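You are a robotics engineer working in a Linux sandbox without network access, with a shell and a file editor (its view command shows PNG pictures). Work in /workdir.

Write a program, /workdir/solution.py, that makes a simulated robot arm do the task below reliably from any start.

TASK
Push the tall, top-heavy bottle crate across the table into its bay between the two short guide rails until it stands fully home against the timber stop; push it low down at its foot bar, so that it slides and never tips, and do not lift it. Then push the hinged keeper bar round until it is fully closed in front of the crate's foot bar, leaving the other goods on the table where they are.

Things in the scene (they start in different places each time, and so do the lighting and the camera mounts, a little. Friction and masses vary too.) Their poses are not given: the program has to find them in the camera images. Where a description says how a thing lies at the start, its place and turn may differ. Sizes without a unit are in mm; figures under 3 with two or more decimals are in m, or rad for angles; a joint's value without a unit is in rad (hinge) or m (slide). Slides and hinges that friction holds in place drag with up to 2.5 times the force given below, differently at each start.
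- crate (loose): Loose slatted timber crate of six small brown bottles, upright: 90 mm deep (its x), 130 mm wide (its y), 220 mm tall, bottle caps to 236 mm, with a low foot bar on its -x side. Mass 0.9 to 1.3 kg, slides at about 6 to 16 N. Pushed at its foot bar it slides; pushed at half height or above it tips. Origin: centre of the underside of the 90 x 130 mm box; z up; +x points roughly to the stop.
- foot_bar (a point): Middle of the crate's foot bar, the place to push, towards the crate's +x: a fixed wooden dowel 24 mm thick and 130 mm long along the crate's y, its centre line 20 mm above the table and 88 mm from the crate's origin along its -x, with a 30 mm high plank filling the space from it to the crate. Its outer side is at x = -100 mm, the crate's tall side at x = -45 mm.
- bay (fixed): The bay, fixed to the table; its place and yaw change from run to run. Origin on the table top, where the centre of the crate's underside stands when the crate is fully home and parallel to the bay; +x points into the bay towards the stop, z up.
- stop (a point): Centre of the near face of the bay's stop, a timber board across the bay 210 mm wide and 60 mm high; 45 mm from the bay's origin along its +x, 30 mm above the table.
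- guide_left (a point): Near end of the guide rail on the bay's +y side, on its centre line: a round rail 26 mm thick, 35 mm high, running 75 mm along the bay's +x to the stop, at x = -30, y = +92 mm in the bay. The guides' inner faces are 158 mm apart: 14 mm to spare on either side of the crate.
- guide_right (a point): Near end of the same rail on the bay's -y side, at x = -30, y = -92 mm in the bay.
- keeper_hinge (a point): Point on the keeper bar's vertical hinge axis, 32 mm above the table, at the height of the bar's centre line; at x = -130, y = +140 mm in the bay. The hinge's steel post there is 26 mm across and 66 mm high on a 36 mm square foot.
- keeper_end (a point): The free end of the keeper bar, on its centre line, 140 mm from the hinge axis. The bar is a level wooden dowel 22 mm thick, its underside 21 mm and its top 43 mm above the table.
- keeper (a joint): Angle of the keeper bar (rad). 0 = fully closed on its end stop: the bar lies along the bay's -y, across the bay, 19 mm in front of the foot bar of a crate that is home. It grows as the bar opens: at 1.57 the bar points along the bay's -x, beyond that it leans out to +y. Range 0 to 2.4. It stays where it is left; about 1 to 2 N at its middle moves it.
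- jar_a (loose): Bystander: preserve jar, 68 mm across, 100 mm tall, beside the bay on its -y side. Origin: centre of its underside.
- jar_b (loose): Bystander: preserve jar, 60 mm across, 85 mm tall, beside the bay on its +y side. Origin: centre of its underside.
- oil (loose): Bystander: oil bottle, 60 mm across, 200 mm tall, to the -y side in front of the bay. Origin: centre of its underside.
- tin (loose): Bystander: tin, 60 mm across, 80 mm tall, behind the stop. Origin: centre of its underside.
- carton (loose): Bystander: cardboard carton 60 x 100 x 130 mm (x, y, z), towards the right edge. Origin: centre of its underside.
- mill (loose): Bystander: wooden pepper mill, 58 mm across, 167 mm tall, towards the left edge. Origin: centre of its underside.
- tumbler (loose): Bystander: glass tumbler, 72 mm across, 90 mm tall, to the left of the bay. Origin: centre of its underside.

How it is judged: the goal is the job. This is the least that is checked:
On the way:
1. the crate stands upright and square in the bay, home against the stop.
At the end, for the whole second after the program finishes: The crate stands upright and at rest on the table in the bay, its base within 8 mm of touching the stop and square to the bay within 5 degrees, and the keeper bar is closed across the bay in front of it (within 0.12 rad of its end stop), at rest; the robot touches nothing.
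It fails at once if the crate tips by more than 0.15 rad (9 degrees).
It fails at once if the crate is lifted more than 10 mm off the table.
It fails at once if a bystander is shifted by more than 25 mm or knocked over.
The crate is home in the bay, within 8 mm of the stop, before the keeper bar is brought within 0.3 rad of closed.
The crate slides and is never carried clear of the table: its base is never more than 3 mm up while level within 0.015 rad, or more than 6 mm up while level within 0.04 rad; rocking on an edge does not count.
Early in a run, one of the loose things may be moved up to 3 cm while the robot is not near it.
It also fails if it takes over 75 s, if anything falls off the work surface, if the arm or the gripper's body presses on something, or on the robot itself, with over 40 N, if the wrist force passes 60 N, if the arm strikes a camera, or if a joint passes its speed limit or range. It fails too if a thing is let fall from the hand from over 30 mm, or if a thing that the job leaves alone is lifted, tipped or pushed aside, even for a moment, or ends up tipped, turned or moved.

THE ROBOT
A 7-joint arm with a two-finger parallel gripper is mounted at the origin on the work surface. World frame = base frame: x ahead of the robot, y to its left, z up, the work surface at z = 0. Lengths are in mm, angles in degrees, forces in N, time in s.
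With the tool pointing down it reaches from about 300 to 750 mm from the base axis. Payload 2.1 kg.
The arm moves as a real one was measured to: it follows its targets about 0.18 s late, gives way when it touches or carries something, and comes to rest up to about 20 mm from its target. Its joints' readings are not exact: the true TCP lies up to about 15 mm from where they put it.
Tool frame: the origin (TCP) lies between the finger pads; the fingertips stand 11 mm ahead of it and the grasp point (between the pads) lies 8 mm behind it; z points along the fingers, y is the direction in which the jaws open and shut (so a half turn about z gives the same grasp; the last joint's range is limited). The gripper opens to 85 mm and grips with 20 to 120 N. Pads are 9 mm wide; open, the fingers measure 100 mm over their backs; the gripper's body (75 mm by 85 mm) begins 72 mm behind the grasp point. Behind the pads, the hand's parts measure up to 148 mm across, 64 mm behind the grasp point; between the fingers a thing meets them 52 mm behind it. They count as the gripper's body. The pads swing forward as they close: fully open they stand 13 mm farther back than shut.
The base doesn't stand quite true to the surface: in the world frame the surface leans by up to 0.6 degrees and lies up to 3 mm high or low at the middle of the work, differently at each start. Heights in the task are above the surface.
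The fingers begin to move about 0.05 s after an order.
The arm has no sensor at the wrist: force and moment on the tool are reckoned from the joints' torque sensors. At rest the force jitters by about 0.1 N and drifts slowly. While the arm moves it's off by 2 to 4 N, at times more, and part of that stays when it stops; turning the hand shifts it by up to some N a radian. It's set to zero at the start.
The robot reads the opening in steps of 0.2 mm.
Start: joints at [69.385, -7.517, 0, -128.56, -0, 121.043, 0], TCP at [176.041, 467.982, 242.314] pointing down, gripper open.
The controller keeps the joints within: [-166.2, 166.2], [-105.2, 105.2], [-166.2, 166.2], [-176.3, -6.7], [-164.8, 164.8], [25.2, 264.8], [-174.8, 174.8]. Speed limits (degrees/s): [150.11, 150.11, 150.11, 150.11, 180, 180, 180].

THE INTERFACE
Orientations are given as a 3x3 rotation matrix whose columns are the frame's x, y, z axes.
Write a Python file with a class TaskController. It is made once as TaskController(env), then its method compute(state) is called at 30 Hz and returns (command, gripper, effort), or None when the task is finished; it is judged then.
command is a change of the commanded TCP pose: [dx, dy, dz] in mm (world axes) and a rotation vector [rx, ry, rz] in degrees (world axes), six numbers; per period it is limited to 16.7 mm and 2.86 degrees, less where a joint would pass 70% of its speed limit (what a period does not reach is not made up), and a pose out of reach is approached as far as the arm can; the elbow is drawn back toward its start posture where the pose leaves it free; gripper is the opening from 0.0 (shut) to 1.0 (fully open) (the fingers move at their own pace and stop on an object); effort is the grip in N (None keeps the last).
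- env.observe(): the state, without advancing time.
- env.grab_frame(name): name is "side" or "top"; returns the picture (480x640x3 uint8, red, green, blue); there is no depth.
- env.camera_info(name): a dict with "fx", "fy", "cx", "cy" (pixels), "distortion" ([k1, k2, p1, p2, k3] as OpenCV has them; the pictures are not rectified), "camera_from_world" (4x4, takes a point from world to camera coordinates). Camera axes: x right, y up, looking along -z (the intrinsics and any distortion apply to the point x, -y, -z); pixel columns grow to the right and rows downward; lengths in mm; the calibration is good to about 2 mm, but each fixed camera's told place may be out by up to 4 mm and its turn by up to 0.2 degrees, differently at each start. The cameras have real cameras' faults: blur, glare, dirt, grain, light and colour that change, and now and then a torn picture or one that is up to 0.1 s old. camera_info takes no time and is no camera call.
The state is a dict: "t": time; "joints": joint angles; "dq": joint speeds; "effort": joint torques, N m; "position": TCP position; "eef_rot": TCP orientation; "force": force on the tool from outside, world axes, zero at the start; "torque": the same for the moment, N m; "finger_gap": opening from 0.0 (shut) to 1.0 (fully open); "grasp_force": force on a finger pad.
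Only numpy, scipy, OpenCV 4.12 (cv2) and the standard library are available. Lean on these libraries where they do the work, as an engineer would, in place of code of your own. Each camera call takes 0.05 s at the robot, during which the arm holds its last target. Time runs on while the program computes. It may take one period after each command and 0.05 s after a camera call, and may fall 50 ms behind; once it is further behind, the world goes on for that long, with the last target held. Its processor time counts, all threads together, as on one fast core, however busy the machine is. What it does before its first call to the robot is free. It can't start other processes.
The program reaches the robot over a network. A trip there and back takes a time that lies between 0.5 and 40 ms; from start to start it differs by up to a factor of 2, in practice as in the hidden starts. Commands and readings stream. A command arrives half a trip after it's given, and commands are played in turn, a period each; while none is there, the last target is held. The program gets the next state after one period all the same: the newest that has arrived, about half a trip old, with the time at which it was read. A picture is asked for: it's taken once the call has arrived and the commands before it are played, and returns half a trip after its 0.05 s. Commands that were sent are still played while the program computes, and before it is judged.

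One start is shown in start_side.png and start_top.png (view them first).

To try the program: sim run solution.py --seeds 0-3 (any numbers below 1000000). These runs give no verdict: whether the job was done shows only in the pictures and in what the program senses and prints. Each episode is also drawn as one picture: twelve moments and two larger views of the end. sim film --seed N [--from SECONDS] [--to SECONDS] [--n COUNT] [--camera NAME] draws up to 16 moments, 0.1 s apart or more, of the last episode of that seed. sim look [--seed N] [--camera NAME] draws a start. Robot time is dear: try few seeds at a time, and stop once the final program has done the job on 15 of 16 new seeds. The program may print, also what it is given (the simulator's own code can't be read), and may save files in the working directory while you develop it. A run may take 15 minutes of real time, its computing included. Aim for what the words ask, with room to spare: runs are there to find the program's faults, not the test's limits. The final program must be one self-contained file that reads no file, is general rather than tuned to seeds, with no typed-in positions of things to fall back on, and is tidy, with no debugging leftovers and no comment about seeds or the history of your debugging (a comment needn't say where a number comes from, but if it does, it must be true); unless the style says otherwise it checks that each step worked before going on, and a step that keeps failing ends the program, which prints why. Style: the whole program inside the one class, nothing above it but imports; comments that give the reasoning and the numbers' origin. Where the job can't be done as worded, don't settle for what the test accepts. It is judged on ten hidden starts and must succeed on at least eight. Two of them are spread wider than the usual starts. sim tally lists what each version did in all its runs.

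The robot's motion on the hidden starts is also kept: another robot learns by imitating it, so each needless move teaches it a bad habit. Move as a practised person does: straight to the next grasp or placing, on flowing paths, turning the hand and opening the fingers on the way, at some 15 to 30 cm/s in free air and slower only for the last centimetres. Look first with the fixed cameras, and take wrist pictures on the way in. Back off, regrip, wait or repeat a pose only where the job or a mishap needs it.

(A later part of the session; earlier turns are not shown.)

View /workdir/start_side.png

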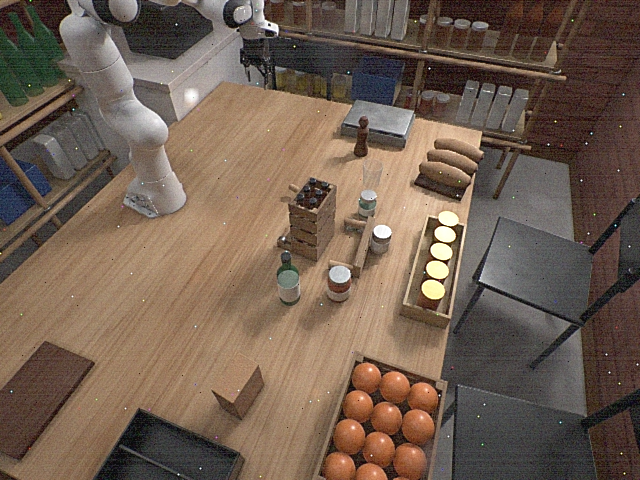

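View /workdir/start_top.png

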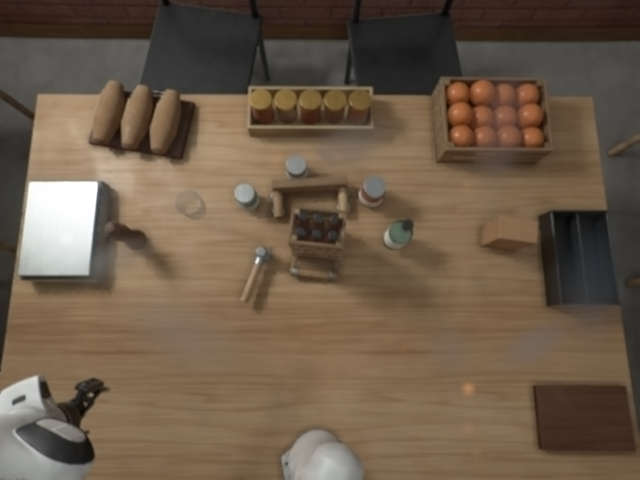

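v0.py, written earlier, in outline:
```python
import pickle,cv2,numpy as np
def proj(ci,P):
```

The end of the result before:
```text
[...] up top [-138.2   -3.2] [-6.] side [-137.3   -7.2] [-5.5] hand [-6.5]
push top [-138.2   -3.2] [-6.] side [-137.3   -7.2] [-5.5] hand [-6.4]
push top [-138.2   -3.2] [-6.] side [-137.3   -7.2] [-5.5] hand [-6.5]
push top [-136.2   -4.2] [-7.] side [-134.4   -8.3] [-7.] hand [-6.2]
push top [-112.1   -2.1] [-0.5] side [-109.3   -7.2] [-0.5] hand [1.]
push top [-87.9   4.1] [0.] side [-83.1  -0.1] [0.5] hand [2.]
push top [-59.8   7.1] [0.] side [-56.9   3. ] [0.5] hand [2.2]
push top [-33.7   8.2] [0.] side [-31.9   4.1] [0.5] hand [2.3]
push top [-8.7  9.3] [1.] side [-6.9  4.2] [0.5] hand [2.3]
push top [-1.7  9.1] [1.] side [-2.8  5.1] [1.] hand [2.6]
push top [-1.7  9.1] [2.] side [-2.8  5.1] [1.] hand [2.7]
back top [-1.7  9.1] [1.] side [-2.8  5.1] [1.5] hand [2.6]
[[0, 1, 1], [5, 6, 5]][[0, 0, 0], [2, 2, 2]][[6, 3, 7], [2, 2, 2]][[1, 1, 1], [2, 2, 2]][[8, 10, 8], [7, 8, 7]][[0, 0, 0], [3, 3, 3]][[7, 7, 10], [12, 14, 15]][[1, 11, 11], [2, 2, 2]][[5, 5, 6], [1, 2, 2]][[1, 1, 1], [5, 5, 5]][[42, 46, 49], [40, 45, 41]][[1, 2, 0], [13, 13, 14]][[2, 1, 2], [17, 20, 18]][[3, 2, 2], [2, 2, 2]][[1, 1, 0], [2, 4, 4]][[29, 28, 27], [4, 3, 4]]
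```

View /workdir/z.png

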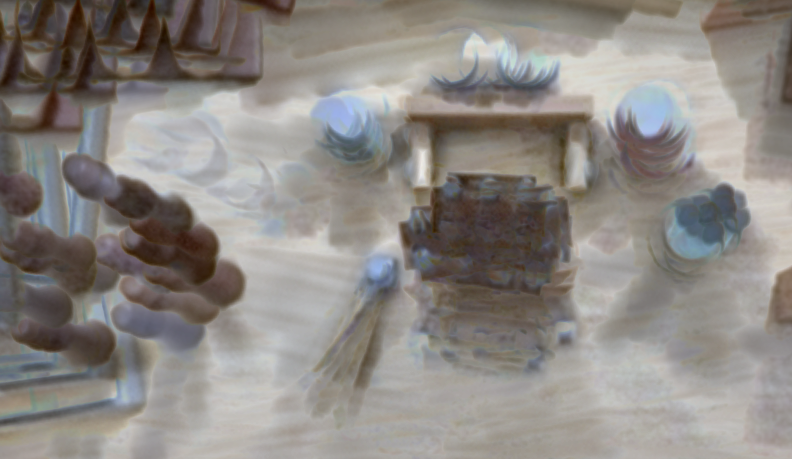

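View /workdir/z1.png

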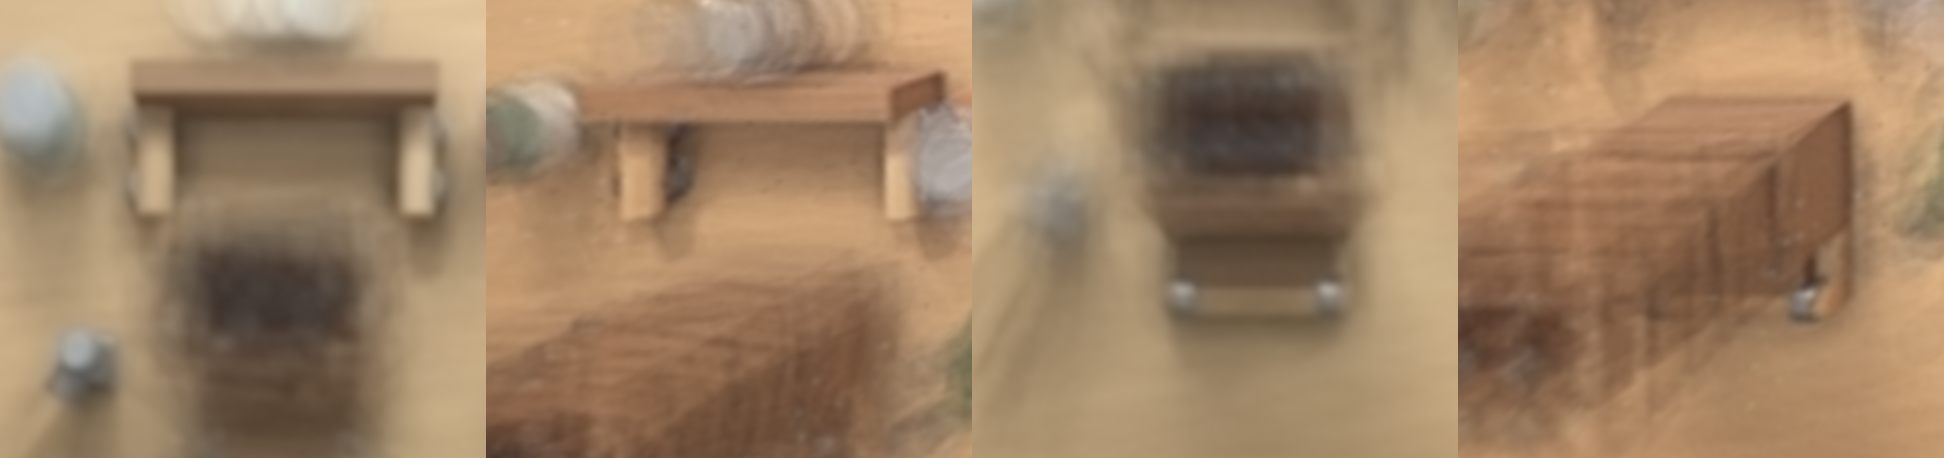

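```bash
cd /workdir; cat > pl.py <<'E'
import numpy as np,time
from scipy.optimize import least_squares
K,N=7,28
C2=5000
W=np.array([np.interp(np.linspace(0,1,N)**.8*(K-1),np.arange(K),e) for e in np.eye(K)]).T
def roll(c,z):
    du=max(-c[0],10)/N
    drift=W@z[K:]*.55;turn=(-42*(W@z[:K])-100*drift)/C2
    yaw=c[2]+np.cumsum(turn)*du
    p=c[0]+1j*c[1]+np.cumsum(np.exp(1j*(yaw-turn*du/2))*(1+1j*drift))*du
    return p,yaw,turn,drift
def clear(p,yaw):
    o=[]
    for s in (-1,1):
        q=p+np.exp(1j*yaw)*(45+65j*s);o.append(79-s*q.imag+1.5*np.maximum(0,-35-q.real))
        t=(-30+79j*s-p)*np.exp(-1j*yaw);o.append(s*t.imag-65+1.5*np.maximum(0,t.real-50))
    return np.concatenate(o)
def res(z,c):
    p,yaw,turn,drift=roll(c,z);g=clear(p,yaw)
    return np.concatenate([z,np.diff(z[:K]),np.diff(z[K:]),.15*np.maximum(0,13-g),.8*np.maximum(0,7-g),[.2*p[-1].imag,60*yaw[-1]]])
def plan(c):
    r=least_squares(res,np.zeros(2*K),bounds=(-1,1),args=(c,),max_nfev=15,ftol=1e-2);return r.x
np.set_printoptions(precision=2,suppress=True,linewidth=200)
for c in [(-109,19.5,9),(-107,16,4),(-116,9,-11),(-129,14,8),(-118,-16,-4),(-100,20,12),(-120,30,0),(-120,40,0),(-138,-3,-8)]:
    c=np.array([c[0],c[1],np.radians(c[2])]);t=time.time();z=plan(c);t=time.time()-t;p,yaw,*_=roll(c,z);print(c,'%.3f clr %.1f'%(t,clear(p,yaw).min()),z,np.degrees([yaw.min(),yaw.max(),yaw[-1]]),p[-1].round())
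rng=np.random.default_rng(0)
for k,dist in ((1,0),(1.4,0),(1,1)):
    o=[]
    for i in range(200):
        c=np.array([-120,0,0])+k*rng.uniform(-1,1,3)*[20,20,.21];a=rng.uniform(0,7);c[:2]+=dist*rng.uniform(10,30)*np.array([np.cos(a),np.sin(a)])
        o.append(clear(*roll(c,plan(c))[:2]).min())
    print(k,dist,np.percentile(o,[1,5,10,25,50]),np.mean(np.array(o)<1))
E
OMP_NUM_THREADS=1 python3 pl.py
```

```text
[-109.     19.5     0.16] 0.025 clr -0.5 [ 1.    1.    1.    1.    0.98  0.41  0.21  1.   -0.97 -1.   -1.   -0.48 -0.08  0.05] [0.01 7.34 0.01] (2-1j)
[-107.     16.      0.07] 0.017 clr 5.9 [ 1.    1.    1.    0.42  0.03 -0.06 -0.05  0.32 -0.6  -0.71 -0.37 -0.14 -0.01  0.04] [-2.51  1.4  -0.  ] (-1-1j)
[-116.      9.     -0.19] 0.011 clr 12.8 [-0.22 -0.25 -0.24 -0.17 -0.1  -0.06 -0.04 -0.11 -0.12 -0.09 -0.04 -0.01  0.01  0.02] [-10.27  -0.    -0.  ] (-1-0j)
[-129.     14.      0.14] 0.019 clr 10.4 [ 0.98  1.    0.83  0.26 -0.08 -0.11 -0.07  0.09 -0.11 -0.4  -0.3  -0.14 -0.02  0.03] [-5.54  5.55 -0.  ] (-1-0j)
[-118.    -16.     -0.07] 0.023 clr 9.7 [-0.99 -1.   -0.92 -0.32 -0.    0.06  0.05  0.15  0.44  0.62  0.31  0.11 -0.   -0.05] [-2.4   2.58  0.  ] (-0+0j)
[-100.     20.      0.21] 0.018 clr -8.3 [ 1.    1.    1.    1.    1.    0.97  0.61  1.   -0.79 -0.63 -1.   -0.98 -0.29 -0.04] [0.03 8.03 0.03] (2-0j)
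[-120.   30.    0.] 0.016 clr 1.3 [ 1.    1.    1.    0.65 -0.19 -0.17 -0.08  1.   -0.41 -0.95 -0.67 -0.26 -0.01  0.07] [-11.36   0.03   0.  ] (-4-0j)
[-120.   40.    0.] 0.014 clr -8.7 [ 1.    1.    1.    1.    0.17 -0.26 -0.14  1.   -0.67 -0.03 -1.   -0.89 -0.12  0.11] [-16.89   0.02   0.01] (-7-1j)
[-138.     -3.     -0.14] 0.014 clr 12.0 [-0.48 -0.52 -0.43 -0.27 -0.13 -0.06 -0.04 -0.04  0.06  0.24  0.25  0.07  0.01 -0.01] [-6.74 -0.   -0.  ] 0j
1 0 [ 0.69  6.01  8.72 10.94 11.88] 0.02
1.4 0 [-11.59  -4.53   1.83   7.74  11.24] 0.085
1 1 [-15.69  -7.75   0.08   8.01  11.38] 0.12
```

```bash
cd /workdir; cat > ik.py <<'E'
import numpy as np
from scipy.spatial.transform import Rotation as Ro
a=[0,0,0,82.5,-82.5,0,88];d=[333,0,316,0,384,0,0];al=np.radians([0,-90,90,90,-90,90,90])
def fk(q,L):
    T=np.eye(4);Z=[];O=[]
    for i in range(7):
        c,s,ca,sa=np.cos(q[i]),np.sin(q[i]),np.cos(al[i]),np.sin(al[i])
        T=T@[[c,-s,0,a[i]],[s*ca,c*ca,-sa,-d[i]*sa],[s*sa,c*sa,ca,d[i]*ca],[0,0,0,1]];Z.append(T[:3,2]);O.append(T[:3,3])
    p=T[:3,3]+T[:3,2]*(107+L)
    return p,T[:3,:3],np.array([np.r_[np.cross(z,p-o)/1000,z] for z,o in zip(Z,O)]).T
q0=np.radians([69.385,-7.517,0,-128.56,0,121.043,0]);p,R,_=fk(q0,0);L=p[2]-242.314;print(L,p,R.round(2))
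def run(goal,yaw,tilt):
    q=q0.copy();p0,R0,_=fk(q,L);Rg=Ro.from_euler('ZYX',[yaw,-tilt,180],degrees=True);rv=(Rg*Ro.from_matrix(R0).inv()).as_rotvec();goal=np.array(goal,float);via=goal+[-10,20,170];Q=[]
    for u in np.r_[np.linspace(0,1,80),np.ones(30)]:
        pt=(1-u)**2*p0+2*u*(1-u)*via+u*u*goal;Rt=Ro.from_rotvec(rv*min(1,u*1.2))*Ro.from_matrix(R0)
        for k in range(2):
            p,R,J=fk(q,L);e=np.r_[(pt-p)/1000,(Rt*Ro.from_matrix(R).inv()).as_rotvec()];P=np.linalg.pinv(J)
            q=q+P@e+.005*(np.eye(7)-P@J)@(q0-q)
        Q.append(q)
    return np.degrees(q).round(),np.degrees(np.min(Q,0)[3]).round()
if __name__=='__main__':
  for g,y in (((365,0,5),-6),((430,-20,5),-17),((345,0,5),0),((385,160,5),-17),((400,-100,5),15)):
    for t in (0,5,10,15):print(g,y,t,*run(g,y,t))
E
python3 ik.py
```

```text
180.42580609456556 [176.04306441 467.98294178 422.73980609] [[ 0.35  0.94  0.  ]
 [ 0.94 -0.35  0.  ]
 [ 0.    0.   -1.  ]]
(365, 0, 5) -6 0 [  33.    4.  -31. -162.    8.  165.    0.] -165.0
(365, 0, 5) -6 5 [  31.    3.  -28. -166.    7.  174.    1.] -168.0
(365, 0, 5) -6 10 [  19.    3.  -22. -170.  -12.  183.   16.] -172.0
(365, 0, 5) -6 15 [ -21.    8.    6. -157. -108.  182.   99.] -175.0
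(430, -20, 5) -17 0 [  29.   12.  -28. -150.   17.  160.    2.] -157.0
(430, -20, 5) -17 5 [  27.   11.  -25. -154.   15.  168.    4.] -160.0
(430, -20, 5) -17 10 [  21.   10.  -20. -158.    7.  177.   11.] -163.0
(430, -20, 5) -17 15 [  23.   12.  -30. -160.  -33.  186.   44.] -166.0
(345, 0, 5) 0 0 [  33.    1.  -32. -166.    3.  167.   -2.] -168.0
(345, 0, 5) 0 5 [  32.    1.  -31. -170.    3.  175.   -2.] -171.0
(345, 0, 5) 0 10 [  11.    1.  -16. -173.  -15.  184.   11.] -175.0
(345, 0, 5) 0 15 [ -17.    4.   19. -176.    6.  195.   -5.] -179.0
(385, 160, 5) -17 0 [  44.   10.  -19. -153.   10.  162.   32.] -154.0
(385, 160, 5) -17 5 [  43.    9.  -19. -156.   -2.  168.   44.] -157.0
(385, 160, 5) -17 10 [  43.    9.  -21. -158.  -27.  173.   65.] -159.0
(385, 160, 5) -17 15 [  36.    9.  -18. -156.  -61.  173.   96.] -161.0
(400, -100, 5) 15 0 [  25.   11.  -35. -153.   20.  161.  -43.] -163.0
(400, -100, 5) 15 5 [  26.   10.  -34. -155.   34.  166.  -56.] -165.0
(400, -100, 5) 15 10 [  34.   12.  -39. -155.   61.  168.  -79.] -168.0
(400, -100, 5) 15 15 [ 113.  -12. -133. -164.    2.  184.  -39.] -170.0
```

```bash
cd /workdir; cat > solution.py <<'E'
from collections import deque

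import cv2
import numpy as np
from scipy.interpolate import BSpline
from scipy.optimize import least_squares
from scipy.spatial.transform import Rotation


class TaskController:
    """Pushes the crate home by its foot bar, then swings the keeper bar shut.

    The two fixed cameras find crate, bay and keeper by fitting their edges. The open
    fingers bear on the foot bar about 93 mm apart, so the crate follows the hand and can
    be steered between the rails. The shut fingers then sweep the keeper round.

    Lengths are in mm, forces in N and angles in rad unless a name or comment says degrees.
    A planar pose is (x, y, yaw). The steps are generators that yield once per period.
    """

    class Failure(Exception):
        """A step did not work and trying again would not help."""

    DT = 1 / 30
    TRIES = 3

    # Solids as (low corner, high corner) in their own frames, from the task's drawing.
    # The stop's thickness was measured in the pictures.
    CRATE_BOX = ((-45, -65, 0), (45, 65, 220))
    PLANK_BOX = ((-88, -65, 0), (-45, 65, 30))
    STOP_BOX = ((45, -105, 0), (65, 105, 60))
    HAND_BOX = ((-250, -80, 0), (-75, 80, 400))  # the pushing hand, in the crate's frame
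    HINGE = np.array([-130.0, 140.0])
    RAIL_TIP = -30 + 79j  # inner corner of the left rail's near end, as x + jy in the bay

    # Pictures are redrawn as maps of the table plane, big enough to hold the crate's top
    # as the side camera throws it onto that plane.
    CAMERAS = ("top", "side")
    MAP_ORIGIN, MAP_CELLS, MAP_STEP = np.array([150.0, -500.0]), (400, 600), 2.0
    CLEAR_FIT = 3.0  # standard deviations by which a fit must beat the poses round it

    TOUCH_X = -104.5  # TCP in the crate's frame when pushing: bar's side and half a pad
    STAND_OFF = 26  # covers the TCP's 15 mm error and the cameras' 4 to 6 mm
    PUSH_HEIGHT = 12  # fingertips mid-way between the table and the foot bar's centre line
    PAD_SWING = 13  # the shut fingertips stand this much farther out than the open ones
    SEARCH_HEIGHT = 20  # TCP's 15 mm error and the table's 3 to 5 mm

    FREE_SPEED, SWEEP_SPEED, PUSH_SPEED, TOUCH_SPEED = 280, 140, 70, 35  # mm/s
    ACCELERATION = 700  # mm/s^2, along and across the path

    # Steering. A sliding body turns at (moment / force) / c^2 per mm, where c is the mean
    # radius of its support; trial pushes gave c of about 70 mm.
    SUPPORT = 70.0
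    MAX_LEVER = 44.0  # the push's line of action has to stay between the fingers
    MAX_DRIFT = 0.55  # sideways per forward travel that the pads' friction is trusted with
    KNOTS, SAMPLES = 7, 28

    def __init__(self, env):
        cv2.setNumThreads(1)
        self.env = env
        self.state = None
        self.opening = 1.0
        self.steps = self.job()

    def compute(self, state):
        self.state = state
        try:
            next(self.steps)
        except StopIteration:
            return None
        except self.Failure as reason:
            print(f"Stopped: {reason}.")
            return None
        return self.servo(), self.opening, None

    # ------------------------------------------------------------------ the job

    def job(self):
        self.start_servo()
        self.prepare_cameras()
        yield from self.survey()
        yield from self.stow_crate()
        yield from self.close_keeper()
        print("The crate is home and the keeper is closed.")

    def stow_crate(self):
        yield from self.reach_foot_bar()
        yield from self.feel_for_table()
        for _ in range(self.TRIES):
            yield from self.push_crate()
            seen = self.look_at_crate(self.crate, 12, 6)
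            if seen is not None:
                self.crate = seen
            x, _, yaw = self.relative(self.bay, self.crate)
            # Nothing but the stop can halt the crate this far in, so the 8 mm are only
            # room for the cameras' error.
            if x > -8 and abs(yaw) < np.radians(3.5):
                return
            print(f"The crate halted {-x:.0f} mm short and {np.degrees(yaw):.0f} degrees askew.")
            self.relax()
            yield from self.glide([self.push_point(self.STAND_OFF)],
                                  self.hand_turn(self.crate[2], 11), self.SWEEP_SPEED)
        raise self.Failure("the crate will not go home")

    def reach_foot_bar(self):
        """Swing in and down behind the foot bar, checking on the way that it has not moved."""
        def behind(back, height):
            return self.place(self.crate, (self.TOUCH_X - self.STAND_OFF - back, 0, height))

        # The hand leans only a little here: more would fold the elbow to its limit.
        yield from self.glide([behind(5, 200), behind(5, 90)], self.hand_turn(self.crate[2], 6),
                              self.FREE_SPEED, end_speed=130)
        for _ in range(self.TRIES):
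            seen = self.look_at_crate(self.crate, 39, 16)  # it may have been moved by 3 cm
            if seen is not None:
                break
            yield
        else:
            raise self.Failure("the crate is no longer to be seen")
        self.crate = seen
        yield from self.glide([behind(0, 65), behind(0, self.SEARCH_HEIGHT)],
                              self.hand_turn(self.crate[2], 6), 150, end_speed=self.TOUCH_SPEED)

    def feel_for_table(self):
        """Touch the table lightly: the height is known to 20 mm, the foot bar needs 10."""
        forces = deque(maxlen=9)
        while self.aim[2] > -self.SEARCH_HEIGHT - 15:
            forces.append(self.state["force"])
            self.free_force = np.median(forces, axis=0)
            if self.state["force"][2] - self.free_force[2] > 5:  # twice the ripple in motion
                self.table_z = self.state["position"][2]
                # The joints' friction changes sides as the arm goes from sinking to rising.
                self.relax(trim=self.trim + (0, 0, 5))
                return
            self.aim = self.aim - (0, 0, self.TOUCH_SPEED * self.DT)
            yield
        raise self.Failure("the fingers did not meet the table")

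    def push_point(self, back):
        return self.place(self.crate, (self.TOUCH_X - back, 0, self.table_z + self.PUSH_HEIGHT))

    def push_crate(self):
        """Steer the crate into the bay and push until something stops it."""
        self.controls = np.zeros(2 * self.KNOTS)
        self.plan_steering(self.relative(self.bay, self.crate))
        goal = self.push_point(0)
        yield from self.glide([self.push_point(0.7 * self.STAND_OFF), goal],
                              self.hand_turn(self.crate[2], 11), self.PUSH_SPEED, end_speed=45)

        hand = np.array([goal[0], goal[1], self.crate[2]])
        hold = self.relative(hand, self.crate)  # the crate's pose as seen from the hand
        trail, drags = deque(maxlen=7), []
        travelled, last_look = 0.0, -8.0
        deadline = self.state["t"] + 12
        while self.state["t"] < deadline:
            # The steering works on where the crate will be once the arm has caught up.
            ahead = self.relative(self.bay, self.compose(hand, hold))
            self.crate = self.compose(self.hand_pose(), hold)
            x = self.relative(self.bay, self.crate)[0]
            forward = np.array([np.cos(hand[2]), np.sin(hand[2]), 0])

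            force = (self.free_force - self.state["force"]) @ forward
            trail.append(self.state["position"])
            progress = (trail[-1] - trail[0]) @ forward
            if progress > 5 and travelled > 25:
                drags.append(force)
            # Sliding takes at most 16 N; the readings are off by up to 4 N.
            limit = min(np.median(drags) + 9, 25) if drags and x > -12 else 25
            if (progress < 1.5 and force > limit) or force > 33:
                return

            if travelled - last_look > 22 and x < -45:
                last_look = travelled
                seen = self.look_at_crate(self.crate, 12, 8)
                if seen is not None:
                    hold = self.relative(self.hand_pose(), seen)
                    ahead = self.relative(self.bay, self.compose(hand, hold))
                    self.plan_steering(ahead)

            turn, drift = (np.interp(ahead[0], self.route[0], row, right=0) for row in self.route[1:])
            # Slower in a tight turn and near the stop, and while the arm is being held back.
            speed = min(self.PUSH_SPEED / (1 + 60 * abs(turn)),
                        np.interp(ahead[0], (-25, -5), (self.PUSH_SPEED, self.TOUCH_SPEED)))
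            held_back = (self.expected - self.state["position"]) @ forward
            step = speed * self.DT * np.clip(1.5 - held_back / 6, 0, 1)
            travelled += step
            moved = self.compose(self.compose(hand, hold), step * np.array([1, drift, turn]))
            hand = self.compose(moved, self.relative(hold, np.zeros(3)))
            # Sinking a little keeps the pads' friction pressing the bar down, never lifting it.
            # The wrist juts 81 mm forward at the height of the crate's rim, which is 59 mm
            # ahead of the TCP: leaning the hand back 11 degrees or more keeps them apart.
            self.aim = np.array([hand[0], hand[1], goal[2] - np.interp(travelled, (0, 100), (0, 3))])
            self.aim_turn = self.hand_turn(hand[2], np.interp(travelled, (0, 100), (11, 14)))
            yield
        raise self.Failure("the push met no stop")

    def close_keeper(self):
        # With the crate home, the hand's reading shows its error along the bay.
        error = self.local(self.bay, self.state["position"])[0] - self.TOUCH_X
        bay = self.compose(self.bay, (np.clip(error, -15, 15), 0, 0))
        for _ in range(self.TRIES):
            shut = yield from self.sweep_keeper(bay)
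            self.relax()
            x, y, z = self.local(bay, self.aim)
            yield from self.glide(self.place(bay, [(x - 30, y, z), (x - 45, y, z + 60)]),
                                  self.aim_turn, self.FREE_SPEED)
            yield from self.settle()
            if shut:
                return
            # Draw back until the arm no longer hides the keeper from above.
            yield from self.glide([self.place(bay, (-260, -60, 150))], self.aim_turn, self.FREE_SPEED)
            yield from self.settle()
            self.keeper = self.find_keeper(self.look(), 0, 2.4)
            if self.keeper < 0.06:
                return
            print(f"The keeper is still {self.keeper:.2f} rad open.")
        raise self.Failure("the keeper will not close")

    def sweep_keeper(self, bay):
        """Hop over the open keeper and push it round; tell whether it met its end stop."""
        low = self.table_z + self.PAD_SWING + 16  # fingertips half-way up to the bar's axis
        high = low + 64  # 37 mm above the bar and 14 mm above the hinge post

        def round_hinge(angle, radius, z):
            return (*(self.HINGE - radius * np.array([np.sin(angle), np.cos(angle)])), z)

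        def leaning(point):
            # Leaning towards the robot's base suits the wrist and keeps the hand's wide
            # parts away from the goods beyond the keeper and from the crate.
            x, y, _ = self.place(bay, point)
            return self.hand_turn(np.arctan2(y, x), 13)

        # At 85 mm from the hinge, 0.5 rad is 41 mm: bar, finger and 20 mm for errors.
        first = self.keeper + 0.5
        start = round_hinge(first, 85, low)
        self.relax()
        x, y, z = self.local(bay, self.aim)
        hop = [(min(x, -140), y, z + 10), (-175, 70, high), (*start[:2], high), start]
        yield from self.glide(self.place(bay, hop), leaning(start), self.FREE_SPEED,
                              end_speed=60, shut_after=30)

        # With the bar shut, the finger is 15 mm (bar and half a pad) in front of its axis.
        shut_x = self.HINGE[0] - 15
        arc = [round_hinge(a, r, low) for a, r in np.linspace((first, 85), (0.3, 95), 10)[1:]]
        yield from self.glide(self.place(bay, arc), leaning(arc[-1]), self.SWEEP_SPEED,
                              end_speed=self.TOUCH_SPEED, stop_force=22)

        inward = np.array([np.cos(bay[2]), np.sin(bay[2]), 0])
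        trail, forces = deque(maxlen=6), []
        while len(forces) < 60:
            x = self.local(bay, self.state["position"])[0]
            trail.append(x)
            forces.append(-self.state["force"] @ inward)
            if x > shut_x + 15:  # the finger has missed the bar
                return False
            if trail[-1] - trail[0] < 2 and forces[-1] > np.median(forces[:8]) + 6:
                return x > shut_x - 8
            held_back = (self.expected - self.state["position"]) @ inward
            self.aim = self.aim + inward * self.TOUCH_SPEED * self.DT * (held_back < 8)
            yield
        return False

    # ------------------------------------------------------------------ steering

    def plan_steering(self, start):
        """Plan the gentlest push from a pose in the bay that keeps well off the rails.

        The controls are the lever of the push along the foot bar and the crate's sideways
        drift, each as a share of its limit. The route holds x, turn per mm and drift.
        """
        step = max(-start[0], 10) / self.SAMPLES
        where = np.linspace(0, 1, self.SAMPLES) ** 0.8 * (self.KNOTS - 1)  # denser early on
        spread = np.maximum(0, 1 - np.abs(where[:, None] - np.arange(self.KNOTS)))

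        def roll_out(controls):
            lever, drift = controls.reshape(2, -1) @ spread.T * [[self.MAX_LEVER], [self.MAX_DRIFT]]
            turn = -(lever + 100 * drift) / self.SUPPORT ** 2  # the bar is 100 mm behind
            yaw = start[2] + np.cumsum(turn) * step
            moves = np.exp(1j * (yaw - turn * step / 2)) * (1 + 1j * drift) * step
            return start[0] + 1j * start[1] + np.cumsum(moves), yaw, turn, drift

        def costs(controls):
            centre, yaw, _, _ = roll_out(controls)
            gaps = self.rail_gaps(centre, yaw)
            # A centred crate has 14 mm to spare; the last 7 mm are defended much harder.
            return np.concatenate([controls, np.diff(controls.reshape(2, -1)).ravel(),
                                   0.15 * np.maximum(0, 13 - gaps), 0.8 * np.maximum(0, 7 - gaps),
                                   [0.2 * centre[-1].imag, 60 * yaw[-1]]])

        self.controls = least_squares(costs, 0.9 * self.controls, bounds=(-1, 1),
                                      ftol=1e-2, max_nfev=15).x
        centre, yaw, turn, drift = roll_out(self.controls)
        self.route = np.array([centre.real, turn, drift])
        return self.rail_gaps(centre, yaw).min()

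    def rail_gaps(self, centre, yaw):
        """Sideways room between the crate's front corners and the rails, and between the
        rails' tips and the crate's sides. It widens steeply from 5 mm before they meet."""
        tip, heading, gaps = self.RAIL_TIP, np.exp(1j * yaw), []
        for side in (-1, 1):
            corner = centre + heading * (45 + 65j * side)
            gaps.append(tip.imag - side * corner.imag + 1.5 * np.maximum(0, tip.real - 5 - corner.real))
            near = (tip.real + 1j * side * tip.imag - centre) / heading
            gaps.append(side * near.imag - 65 + 1.5 * np.maximum(0, near.real - 50))
        return np.concatenate(gaps)

    # ------------------------------------------------------------------ moving

    def start_servo(self):
        self.aim = self.sent = self.expected = np.array(self.state["position"], float)
        self.aim_turn = self.sent_turn = self.expected_turn = Rotation.from_matrix(self.state["eef_rot"])
        self.trim, self.trim_turn, self.excess = np.zeros((3, 3))
        self.on_the_way = deque([(self.aim, self.aim_turn)] * 3, maxlen=3)
        self.clock = self.state["t"]
        self.speed = 0.0

    def servo(self):
        """The command that brings the arm to the aim.

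        The arm is soft (0.65 N/mm was measured) and its joints stick, so it is compared with
        an ideal arm that only lags, and a PI loop removes the difference.
        """
        elapsed, self.clock = self.state["t"] - self.clock, self.state["t"]
        self.on_the_way.append((self.aim, self.aim_turn))
        point, turn = self.on_the_way[0]
        share = 1 - np.exp(-elapsed / 0.18)
        self.expected = self.expected + share * (point - self.expected)
        self.expected_turn = Rotation.from_rotvec(
            share * (turn * self.expected_turn.inv()).as_rotvec()) * self.expected_turn

        miss = np.clip(self.expected - self.state["position"], -10, 10)
        miss_turn = (self.expected_turn * Rotation.from_matrix(self.state["eef_rot"]).inv()).as_rotvec()
        self.trim = np.clip(self.trim + 4 * miss * self.DT, -55, 55)
        self.trim_turn = np.clip(self.trim_turn + 2.5 * miss_turn * self.DT, -0.1, 0.1)
        self.excess = 0.75 * self.excess

        move = self.aim + 0.7 * miss + self.trim + self.excess - self.sent
        swing = (Rotation.from_rotvec(self.trim_turn) * self.aim_turn * self.sent_turn.inv()).as_rotvec()
        # Stay inside the interface's limits per period, so that what was sent is what counts.
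        move *= min(1, 16 / (np.linalg.norm(move) + 1e-9))
        swing *= min(1, np.radians(2.7) / (np.linalg.norm(swing) + 1e-9))
        self.sent = self.sent + move
        self.sent_turn = Rotation.from_rotvec(swing) * self.sent_turn
        return np.concatenate([move, np.degrees(swing)])

    def relax(self, trim=(0, 0, 0)):
        """Take the hand's present place as the aim and let the built-up pressure fade."""
        self.aim = self.expected = np.array(self.state["position"], float)
        self.on_the_way.extend([(self.aim, self.aim_turn)] * 3)
        self.trim = np.array(trim, float)
        self.excess = self.sent - self.aim - self.trim
        self.speed = 0.0

    def glide(self, corners, turn, top_speed, end_speed=0.0, shut_after=None, stop_force=40):
        """Carry the aim along a polyline with rounded corners, turning the hand on the way."""
        points = np.vstack([self.aim, corners])
        degree = min(2, len(points) - 1)
        knots = np.pad(np.linspace(0, 1, len(points) - degree + 1), degree, mode="edge")
        path = BSpline(knots, points, degree)(np.linspace(0, 1, 200))
        pieces = np.diff(path, axis=0)
        lengths = np.linalg.norm(pieces, axis=1) + 1e-9
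        distance = np.concatenate([[0], np.cumsum(lengths)])
        bend = np.linalg.norm(np.diff(pieces / lengths[:, None], axis=0), axis=1) / lengths[1:]
        allowed = np.concatenate([[self.speed], np.minimum(top_speed, np.sqrt(self.ACCELERATION / (bend + 1e-9))),
                                  [end_speed]])
        # The highest speed at each point from which every other point's limit can be met.
        speeds = np.sqrt((allowed ** 2 + 2 * self.ACCELERATION * np.abs(distance[:, None] - distance)).min(1))
        times = np.concatenate([[0], np.cumsum(2 * lengths / (speeds[1:] + speeds[:-1] + 1e-9))])

        first_turn, first_force = self.aim_turn, self.state["force"]
        swing = (turn * first_turn.inv()).as_rotvec()
        for t in np.linspace(0, times[-1], max(1, round(times[-1] / self.DT)) + 1)[1:]:
            if np.linalg.norm(self.state["force"] - first_force) > stop_force:
                self.relax()
                return
            share = t / times[-1]
            self.aim = np.array([np.interp(t, times, axis) for axis in path.T])
            self.aim_turn = Rotation.from_rotvec(swing * share ** 2 * (3 - 2 * share)) * first_turn
            if shut_after is not None and np.interp(t, times, distance) > shut_after:
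                self.opening = 0.0
            yield
        self.speed = speeds[-1]

    def settle(self):
        """Let the lagging arm catch up with the aim."""
        for _ in range(20):
            if np.linalg.norm(self.aim - self.state["position"]) < 8:
                return
            yield

    @staticmethod
    def hand_turn(yaw, lean_degrees):
        """Fingers down and level with each other, the wrist leaning back from the heading."""
        return Rotation.from_euler("ZYX", [yaw, -np.radians(lean_degrees), np.pi])

    def hand_pose(self):
        jaws = self.state["eef_rot"][:, 1]
        return np.array([*self.state["position"][:2], np.arctan2(jaws[0], -jaws[1])])

    # ------------------------------------------------------------------ finding things

    def survey(self):
        """Find crate, bay and keeper, and check the two cameras against each other."""
        for _ in range(self.TRIES):
            maps = self.look()
            crate = self.spot_crate(maps)
            crate, _ = self.search(maps, self.crate_edges, self.crate_solids(crate), crate, 16, 4, 12, 3)
            # The bay is sought in front of the crate, from 4 to 20 cm ahead of it.
            bay = self.compose((*crate[:2], crate[2] / 2), (120, 0, 0))
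            bay, _ = self.search(maps, self.bay_edges, self.solids(crate, bay), bay, 84, 6, 30, 3)

            # Each camera is a few mm out, but alike for crate and bay: fit them separately.
            crates, bays, clarity = {}, {}, {}
            for name in self.CAMERAS:
                one = {name: maps[name]}
                crates[name], a = self.fit(one, self.crate_edges, self.crate_solids(crate), crate, 12, 6)
                bays[name], b = self.fit(one, self.bay_edges, self.solids(crate, bay), bay, 12, 6)
                clarity[name] = min(a, b)
            top, side = (self.relative(bays[name], crates[name]) for name in self.CAMERAS)
            if np.hypot(*(top - side)[:2]) < 8 and abs(top[2] - side[2]) < np.radians(4):
                trusted = self.CAMERAS
                break
            yield
        else:
            trusted = [max(clarity, key=clarity.get)]
            if clarity[trusted[0]] < self.CLEAR_FIT:
                raise self.Failure("neither camera shows crate and bay clearly")
        self.crate = np.mean([crates[name] for name in trusted], axis=0)
        self.bay = np.mean([bays[name] for name in trusted], axis=0)
        self.camera_error = {name: crates[name] - self.crate for name in trusted}
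        self.bay_from_top = bays["top"] if "top" in trusted else self.bay
        self.keeper = self.find_keeper(maps, 1.2, 2.4)

    def find_keeper(self, maps, least, most):
        """The keeper's angle; the crate hides its hinge from the side, so from above only."""
        bay = self.bay_from_top
        square = bay[2] - np.pi / 2  # the bar's heading when it is shut
        guess = np.array([*self.place(bay, self.HINGE), square - (least + most) / 2])
        pose, _ = self.search({"top": maps["top"]}, self.keeper_edges, self.crate_solids(self.crate),
                              guess, 2, 2, np.degrees(most - least) / 2 + 2, 1)
        return square - pose[2]

    def look_at_crate(self, guess, span, turn_degrees):
        """The crate's pose near a guess, with the hand behind it; None if no camera is sure."""
        for name, error in self.camera_error.items():
            solids = self.crate_solids(guess) + [(guess, self.HAND_BOX)]
            pose, clarity = self.fit(self.look([name]), self.crate_edges, solids, guess + error, span, turn_degrees)
            if clarity > self.CLEAR_FIT:
                return pose - error
        return None

    def spot_crate(self, maps):
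        """The crate's rough pose anywhere in reach: a dark opening inside a lighter rim."""
        step, half = 4.0, 20
        origin, cells = np.array([250.0, -400.0]), (140, 200)
        views = []
        for name, image in maps.items():
            # Rescaled about the camera, a map of the table becomes one of the rim's plane.
            eye = self.eye[name]
            scale = eye[2] / (eye[2] - self.CRATE_BOX[1][2])
            row, col = (eye[:2] + scale * (origin - eye[:2]) - self.MAP_ORIGIN) / self.MAP_STEP
            zoom = scale * step / self.MAP_STEP
            views.append(cv2.warpAffine(cv2.blur(image[..., 0], (3, 3)), np.array([[zoom, 0, col], [0, zoom, row]]),
                                        cells[::-1], flags=cv2.INTER_LINEAR | cv2.WARP_INVERSE_MAP,
                                        borderMode=cv2.BORDER_REPLICATE))
        grid = step * np.mgrid[-half:half + 1, -half:half + 1].transpose(1, 2, 0)
        yaws, scores = np.radians(np.arange(-42, 43, 6)), []
        for yaw in yaws:
            x, y = np.abs(self.local((0, 0, yaw), grid)).transpose(2, 0, 1)
            dark = (x < 37) & (y < 57) & ((x < 25) | (y < 45))  # less the four corner posts
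            rim = (x < 49) & (y < 69) & ~dark
            pattern = np.float32(rim / rim.sum() - dark / dark.sum())
            scores.append(sum(np.maximum(cv2.matchTemplate(view, pattern, cv2.TM_CCOEFF_NORMED), 0) for view in views))
        best, row, col = np.unravel_index(np.argmax(scores), np.shape(scores))
        return np.array([*(origin + step * (np.array([row, col]) + half)), yaws[best]])

    # ------------------------------------------------------------------ edge fitting

    def prepare_cameras(self):
        self.eye, self.lookup = {}, {}
        cell_to_table = np.array([[0, self.MAP_STEP, self.MAP_ORIGIN[0]],
                                  [self.MAP_STEP, 0, self.MAP_ORIGIN[1]], [0, 0, 1]])
        for name in self.CAMERAS:
            info = self.env.camera_info(name)
            pose = np.asarray(info["camera_from_world"])
            lens = np.array([[info["fx"], 0, info["cx"]], [0, info["fy"], info["cy"]], [0, 0, 1]])
            cell_to_ray = np.diag([1, -1, -1]) @ pose[:3, [0, 1, 3]] @ cell_to_table
            self.eye[name] = np.linalg.inv(pose)[:3, 3]
            self.lookup[name] = cv2.initUndistortRectifyMap(
                lens, np.asarray(info["distortion"], float), np.linalg.inv(cell_to_ray), np.eye(3),
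                self.MAP_CELLS[::-1], cv2.CV_32FC1)

    def look(self, names=CAMERAS):
        """Maps of the table in log brightness and two log colour ratios, in which an edge's
        contrast does not depend on the strength or colour of the light."""
        frames = {name: self.env.grab_frame(name) for name in names}
        maps = {}
        for name, frame in frames.items():
            rgb = cv2.remap(frame, *self.lookup[name], cv2.INTER_CUBIC, borderMode=cv2.BORDER_REPLICATE)
            log = cv2.log(cv2.GaussianBlur(np.float32(rgb), (0, 0), 0.8) + 20)  # 20 tames dark noise
            maps[name] = cv2.transform(log, np.float32([[0.33, 0.34, 0.33], [1, 0, -1], [0.5, -1, 0.5]]))
        return maps

    def fit(self, maps, model, solids, guess, span, turn_degrees):
        """Search coarsely, then finely; return the pose and how clearly it stood out."""
        pose, clarity = self.search(maps, model, solids, guess, span, 3, turn_degrees, 2)
        return self.search(maps, model, solids, pose, 3, 0.75, 2, 0.5)[0], clarity

    def search(self, maps, model, solids, guess, span, step, turn_degrees, turn_step):
        """Try a grid of poses round a guess for the one whose edges show the most contrast."""
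        def ladder(reach, rung):
            return rung * np.arange(-round(reach / rung), round(reach / rung) + 1)

        shifts = np.stack(np.meshgrid(ladder(span, step), ladder(span, step)), -1).reshape(-1, 2)
        yaws = guess[2] + np.radians(ladder(turn_degrees, turn_step))
        scores = np.zeros((len(yaws), len(shifts)))
        for name, image in maps.items():
            edges = self.visible_edges(self.eye[name], model, guess, solids)
            for row, yaw in zip(scores, yaws):
                row += self.contrast(self.eye[name], image, self.place((*guess[:2], yaw), edges),
                                     shifts, max(2.5, 0.7 * step))
        turn, shift = np.unravel_index(scores.argmax(), scores.shape)
        return np.array([*(guess[:2] + shifts[shift]), yaws[turn]]), (scores.max() - scores.mean()) / (scores.std() + 1e-9)

    def contrast(self, eye, image, edges, shifts, reach):
        """For each shift, the colour steps across the edges. Adding their square roots lets
        many faint wood-on-wood edges outvote a few strong ones that belong to other things."""
        points = edges[:, 0] + np.array([1, 3, 5])[:, None, None] / 6 * (edges[:, 1] - edges[:, 0])
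        scale = eye[2] / (eye[2] - points[..., 2:])
        flat = eye[:2] + scale * (points[..., :2] - eye[:2])
        normal = (flat[2] - flat[0])[:, ::-1] * [1, -1]
        normal *= reach / (np.linalg.norm(normal, axis=1, keepdims=True) + 1e-9)
        cells = np.float32((np.stack([flat + normal, flat - normal]) - self.MAP_ORIGIN) / self.MAP_STEP)
        scale = np.float32(np.stack([scale, scale]) / self.MAP_STEP).reshape(-1, 1)
        rows, cols = (cells[..., i].reshape(-1, 1) + scale * np.float32(shifts[:, i]) for i in (0, 1))
        colours = cv2.remap(image, cols, rows, cv2.INTER_LINEAR, borderMode=cv2.BORDER_REPLICATE)
        one_side, other_side = colours.reshape(2, 3, len(edges), len(shifts), 3)
        steps = (one_side - other_side).sum(0)
        return (np.einsum("esc,esc->es", steps, steps) ** 0.25).sum(0)

    def visible_edges(self, eye, model, pose, solids):
        """A model's edges, less those whose line of sight passes through one of the solids."""
        edges = np.array(model(self.local(pose, eye)))
        for frame, (low, high) in solids:
            points = self.local(frame, self.place(pose, edges.mean(1)))
            rays = self.local(frame, eye) - points + 1e-9
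            # The solids are shrunk so that they do not hide the edges on their own faces.
            a, b = (np.add(low, 0.5) - points) / rays, (np.add(high, -0.5) - points) / rays
            edges = edges[np.maximum(np.minimum(a, b).max(1), 0) >= np.maximum(a, b).min(1)]
        return edges

    # ------------------------------------------------------------------ shapes

    def crate_solids(self, crate):
        return [(crate, self.CRATE_BOX), (crate, self.PLANK_BOX)]

    def solids(self, crate, bay):
        return self.crate_solids(crate) + [(bay, self.STOP_BOX)]

    def crate_edges(self, eye):
        """Box, foot bar, inner rim and caps; the last two were measured in the pictures."""
        edges = self.box(*self.CRATE_BOX) + self.rod((-88, -65, 20), (-88, 65, 20), 12, eye)
        for side in (-1, 1):
            edges += self.line((37 * side, -45, 220), (37 * side, 45, 220))
            edges += self.line((-25, 57 * side, 220), (25, 57 * side, 220))
            for y in (-37, 0, 37):
                edges += self.ring((18.5 * side, y, 236), 10.5, 5)
        return edges

    def bay_edges(self, eye):
        edges = self.box(*self.STOP_BOX) + self.ring((*self.HINGE, 66), 14, 8)
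        for y in (-92, 92):
            edges += self.rod((-30, y, 22), (45, y, 22), 13, eye)
        return edges

    def keeper_edges(self, eye):
        return self.rod((20, 0, 32), (140, 0, 32), 11, eye)

    @staticmethod
    def line(start, end):
        """A straight edge cut into pieces of about 25 mm."""
        ends = np.linspace(start, end, max(1, round(np.linalg.norm(np.subtract(end, start)) / 25)) + 1)
        return list(zip(ends[:-1], ends[1:]))

    def box(self, low, high):
        corners = [(low[0], low[1]), (high[0], low[1]), (high[0], high[1]), (low[0], high[1])]
        edges = []
        for a, b in zip(corners, corners[1:] + corners[:1]):
            edges += self.line((*a, low[2]), (*a, high[2]))
            for z in (low[2], high[2]):
                edges += self.line((*a, z), (*b, z))
        return edges

    def rod(self, start, end, radius, eye):
        """A round bar's outline as seen from the eye."""
        start, end = np.array([start, end], float)
        side = np.cross(end - start, eye - start)
        side *= radius / np.linalg.norm(side)
        return (self.line(start + side, end + side) + self.line(start - side, end - side)
                + [(point - side, point + side) for point in (start, end)])

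    @staticmethod
    def ring(centre, radius, pieces):
        angles = np.linspace(0, 2 * np.pi, pieces + 1)
        ends = np.add(centre, radius * np.stack([np.cos(angles), np.sin(angles), 0 * angles], 1))
        return list(zip(ends[:-1], ends[1:]))

    # ------------------------------------------------------------------ planar frames

    @staticmethod
    def place(frame, points):
        """Points given in a frame, in the world; a third coordinate is left as it is."""
        c, s = np.cos(frame[2]), np.sin(frame[2])
        out = np.array(points, float)
        out[..., :2] = out[..., :2] @ [[c, s], [-s, c]] + frame[:2]
        return out

    @staticmethod
    def local(frame, points):
        """The inverse of place."""
        c, s = np.cos(frame[2]), np.sin(frame[2])
        out = np.array(points, float)
        out[..., :2] = (out[..., :2] - frame[:2]) @ [[c, -s], [s, c]]
        return out

    def compose(self, frame, pose):
        return self.place(frame, pose) + (0, 0, frame[2])

    def relative(self, frame, pose):
        return self.local(frame, pose) - (0, 0, frame[2])
E
cat > devtail.py <<'E'


import pickle, time, os
_Base = TaskController
class _Env:
    def __init__(s, env, c): s.e, s.c = env, c
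    def camera_info(s, n): return s.e.camera_info(n)
    def observe(s): return s.e.observe()
    def grab_frame(s, n):
        f = s.e.grab_frame(n); s.c.pics.append((s.c.state['t'], n, f)); return f
class TaskController(_Base):
    def __init__(s, env):
        s.pics, s.log = [], []; s.raw = env
        _Base.__init__(s, _Env(env, s))
    def tag(s):
        g, t = s.steps, []
        while g is not None and hasattr(g, 'gi_code'): t.append(g.gi_code.co_name); g = g.gi_yieldfrom
        return '/'.join(t[-2:])
    def f(s, p): return np.round([p[0], p[1], np.degrees(p[2])], 1)
    def look_at_crate(s, g, *a):
        r = _Base.look_at_crate(s, g, *a)
        print('%.2f' % s.state['t'], 'guess', s.f(s.relative(s.bay, g)), 'seen', None if r is None else (s.f(s.relative(s.bay, r)).tolist(), 'hand', s.f(s.relative(r, s.hand_pose())).tolist()), 'clar %.1f' % s.cl, 'gap %.1f' % getattr(s, 'gp', 99))
        return r
    def fit(s, *a):
        r = _Base.fit(s, *a); s.cl = r[1]; return r
    def plan_steering(s, *a):
        s.gp = _Base.plan_steering(s, *a); return s.gp
    def sweep_keeper(s, bay):
        r = yield from _Base.sweep_keeper(s, bay)
        print('%.2f' % s.state['t'], 'keeper from %.2f' % s.keeper, r, s.local(bay, s.state['position']).round(1), 'table %.1f' % s.table_z, 'bay', s.f(s.bay)); return r
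    def compute(s, st):
        r = _Base.compute(s, st)
        s.log.append(dict(st, aim=s.aim.copy(), sent=s.sent.copy(), exp=s.expected.copy(), eR=s.expected_turn.as_matrix(), tag=s.tag()))
        if r is None:
            for n in s.CAMERAS: s.env.grab_frame(n)
            name = '/workdir/data/r_%d_%d.pkl' % tuple(np.round(s.bay[:2])); print(name)
            pickle.dump(dict(log=s.log, pics=s.pics, bay=s.bay, info={n: s.raw.camera_info(n) for n in s.CAMERAS}, table=getattr(s, 'table_z', 0), err=s.camera_error, crate=s.crate, bt=s.bay_from_top), open(name, 'wb'))
        return r
E
cat > show.py <<'E'
import sys,pickle,numpy as np
from scipy.spatial.transform import Rotation
from solution import TaskController as T
np.set_printoptions(precision=1,suppress=True,linewidth=220,floatmode='fixed')
d=pickle.load(open(sys.argv[1],'rb'));b=d['bay'];z=(0,0,b[2]);L=d['log'];k=int(sys.argv[2]);t0,t1=map(float,sys.argv[3:5]) if len(sys.argv)>3 else (0,99)
for i in range(1,len(L),k):
    l=L[i]
    if t0<=l['t']<=t1: print('%5.2f'%l['t'],l['tag'][-18:].rjust(18),T.local(b,l['position'])-[0,0,d['table']],'v%4.0f'%(np.linalg.norm(l['position']-L[i-1]['position'])/max(1e-3,l['t']-L[i-1]['t'])),'miss',T.local(z,l['exp']-l['position']),'off',T.local(z,l['sent']-l['aim']),'r',np.degrees(Rotation.from_matrix(l['eR']@l['eef_rot'].T).as_rotvec()),'F',T.local(z,l['force']),l['joints'][3:].round().astype(int))
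E
cat > tv.py <<'E'
from v0 import D
from solution import *
import time
class E:
    def __init__(s,d,k):s.d,s.k,s.n=d,k,0
    def camera_info(s,n):return s.d['info'][n]
    def grab_frame(s,n):s.n+=1;return s.d[n][(s.k+(s.n-1)//2)%3]
class C(TaskController):
    def fit(s,*a):
        r=TaskController.fit(s,*a);s.cl.append(round(r[1],1));return r
for i,d in enumerate(D):
    o=[]
    for k in range(3):
        c=C(E(d,k));c.cl=[];t=time.process_time();c.prepare_cameras();list(c.survey());t=time.process_time()-t;r=c.relative(c.bay,c.crate)
        o.append('%.1f %.1f %.1f k%.2f n%d'%(r[0],r[1],np.degrees(r[2]),c.keeper,c.env.n))
    c.controls=np.zeros(14);print(i,o,np.array(c.cl),'%.2f'%t,'gap %.1f'%c.plan_steering(r))
E
OMP_NUM_THREADS=1 python3 tv.py; cat solution.py devtail.py > dev.py; sim run dev.py --seeds 3-4
```

```text
0 ['-125.3 -2.6 -2.8 k2.10 n2', '-125.3 -2.6 -2.8 k2.10 n2', '-125.3 -2.6 -2.8 k2.10 n2'] [3.5 3.4 4.1 3.4] 0.29 gap 12.5
1 ['-106.7 15.9 4.5 k2.13 n2', '-106.7 15.9 4.5 k2.13 n2', '-106.7 15.9 4.5 k2.13 n2'] [3.8 3.4 3.8 4. ] 0.29 gap 6.0
2 ['-116.3 6.4 -10.2 k1.97 n2', '-116.7 6.7 -10.2 k1.97 n2', '-116.1 7.2 -10.0 k1.99 n2'] [3.5 3.6 3.8 4.3] 0.36 gap 12.6
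3 ['-137.7 -4.4 -7.8 k2.15 n2', '-138.1 -4.4 -7.8 k2.18 n2', '-138.1 -4.4 -7.8 k2.18 n2'] [3.6 3.4 3.9 3.4] 0.30 gap 11.9
4 ['-115.7 -4.6 -7.2 k2.10 n2', '-115.4 -3.7 -7.5 k2.11 n2', '-115.3 -4.6 -7.2 k2.11 n2'] [3.8 3.5 4.6 4.1] 0.27 gap 11.5
5 ['-138.9 -5.0 -10.8 k1.92 n2', '-138.8 -6.0 -10.5 k1.92 n2', '-138.8 -6.0 -10.5 k1.92 n2'] [3.4 3.6 3.3 3.9] 0.23 gap 11.7
6 ['-101.0 5.3 -4.8 k2.13 n2', '-100.7 5.3 -4.8 k2.13 n2', '-101.1 5.6 -4.8 k2.13 n2'] [3.6 3.9 3.4 4. ] 0.25 gap 13.2
7 ['-104.8 -5.6 -2.8 k1.89 n2', '-104.8 -5.6 -2.8 k1.90 n2', '-104.8 -5.6 -2.8 k1.90 n2'] [3.9 3.7 3.9 3.4] 0.29 gap 11.4
8 ['-110.0 16.3 9.2 k1.87 n2', '-110.7 16.4 9.2 k1.83 n2', '-110.3 16.8 8.8 k1.87 n2'] [3.7 3.4 3.4 3.7] 0.21 gap 3.0
9 ['-128.8 12.2 7.5 k2.08 n2', '-129.5 12.4 7.5 k2.08 n2', '-129.2 12.1 7.5 k2.08 n2'] [3.6 3.8 3.7 4.3] 0.22 gap 11.2
10 ['-134.3 16.7 -8.5 k2.31 n2', '-134.6 16.3 -8.5 k2.29 n2', '-134.2 16.3 -8.2 k2.29 n2'] [3.8 3.6 3.6 4.1] 0.22 gap 12.6
11 ['-118.4 -14.4 8.0 k2.10 n2', '-118.8 -14.3 7.8 k2.10 n2', '-118.8 -14.3 7.8 k2.10 n2'] [3.6 3.7 4.2 3.7] 0.22 gap 12.6
12 ['-127.1 -11.1 -9.2 k2.22 n2', '-127.5 -11.1 -8.5 k2.22 n2', '-127.2 -10.9 -8.2 k2.22 n2'] [3.5 3.2 3.2 3.2] 0.24 gap 10.9
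13 ['-137.3 17.3 -11.8 k2.22 n2', '-136.8 17.6 -11.5 k2.24 n2', '-136.5 17.0 -11.8 k2.22 n2'] [4.2 3.6 3.5 3.6] 0.25 gap 13.0
14 ['-117.7 -17.4 -4.2 k2.04 n2', '-117.7 -17.4 -4.2 k2.04 n2', '-117.7 -17.4 -4.2 k2.04 n2'] [4.5 3.9 3.1 3.4] 0.21 gap 9.2
15 ['-115.7 3.4 4.5 k2.03 n2', '-115.7 3.4 4.8 k2.03 n2', '-115.7 3.4 4.8 k2.03 n2'] [4.4 3.6 3.4 3.9] 0.25 gap 11.9
seed 3: ran (19.31 s, 0.16 s of it while the program computed)
  peaks (forces smoothed over 0.04 s; joint_speed as a share of its limit): {'wrist_N': 35.88, 'joint_speed': 0.43}
  printed:
    2.57 guess [-137.7   -4.4   -7.8] seen ([-138.5, -4.4, -8.8], 'hand', [-146.8, 14.3, 1.1]) clar 5.7 gap 99.0
    4.95 guess [-133.7   -4.4   -7.7] seen ([-138.9, -4.2, -9.7], 'hand', [-99.2, -3.0, 2.0]) clar 4.0 gap 11.9
    5.53 guess [-115.3  -12.6   -1.9] seen ([-118.2, -10.9, -0.9], 'hand', [-96.3, -2.8, 1.0]) clar 3.7 gap 11.8
    5.98 guess [-100.5   -8.5    2.9] seen ([-95.3, -8.8, 2.4], 'hand', [-101.5, -3.2, 1.5]) clar 4.5 gap 12.3
    6.40 guess [-70.5  -3.7   4.1] seen ([-74.3, -3.6, 4.6], 'hand', [-97.8, -2.8, 1.0]) clar 4.4 gap 11.7
    6.85 guess [-52.3  -1.    4.9] seen ([-49.2, -0.4, 3.4], 'hand', [-100.8, -5.8, 2.5]) clar 4.4 gap 13.0
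    8.06 guess [-0.4 -0.2 -0.3] seen ([-2.6, -0.9, 0.7], 'hand', [-98.6, -3.4, 1.5]) clar 4.3 gap 13.5
    10.68 keeper from 2.15 False [-158.6  213.8   13.1] table -3.1 bay [648.8 -11.9   2.3]
    The keeper is still 1.95 rad open.
    17.07 keeper from 1.95 True [-147.2   47.8   23.4] table -3.1 bay [648.8 -11.9   2.3]
    The crate is home and the keeper is closed.
    /workdir/data/r_649_-12.pkl
seed 4: ran (11.94 s, 0.16 s of it while the program computed)
  peaks (forces smoothed over 0.04 s; joint_speed as a share of its limit): {'wrist_N': 31.12, 'joint_speed': 0.37}
  printed:
    2.77 guess [-115.7   -4.6   -7.2] seen ([-115.8, -3.9, -7.2], 'hand', [-146.6, 9.9, 0.9]) clar 6.5 gap 99.0
    4.02 guess [-115.8    1.6   -5.8] seen ([-115.6, -4.4, -7.3], 'hand', [-105.5, 3.2, 1.5]) clar 4.6 gap 11.6
    4.63 guess [-86.1  -9.5  -3.4] seen ([-90.2, -3.3, -3.9], 'hand', [-101.0, -3.5, 2.0]) clar 4.3 gap 8.6
    5.05 guess [-73.1   1.4  -2.6] seen ([-75.9, 0.1, -2.6], 'hand', [-98.2, -2.2, 2.0]) clar 5.0 gap 13.3
    5.50 guess [-50.3  -0.2  -0.5] seen ([-48.3, 0.9, 0.5], 'hand', [-100.4, -1.6, 1.0]) clar 4.0 gap 12.1
    6.92 guess [3.2 2.7 0.5] seen ([-0.2, 4.4, -0.5], 'hand', [-97.0, -5.0, 2.0]) clar 4.1 gap 13.0
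    9.70 keeper from 2.10 True [-148.1  210.3   19.2] table 5.0 bay [692.  -86.3  -9.8]
    The crate is home and the keeper is closed.
    /workdir/data/r_692_-86.pkl
seed 3 drawn, picture: /workdir/pics/film_20_3.png
seed 4 drawn, picture: /workdir/pics/film_20_4.png
2 run
```

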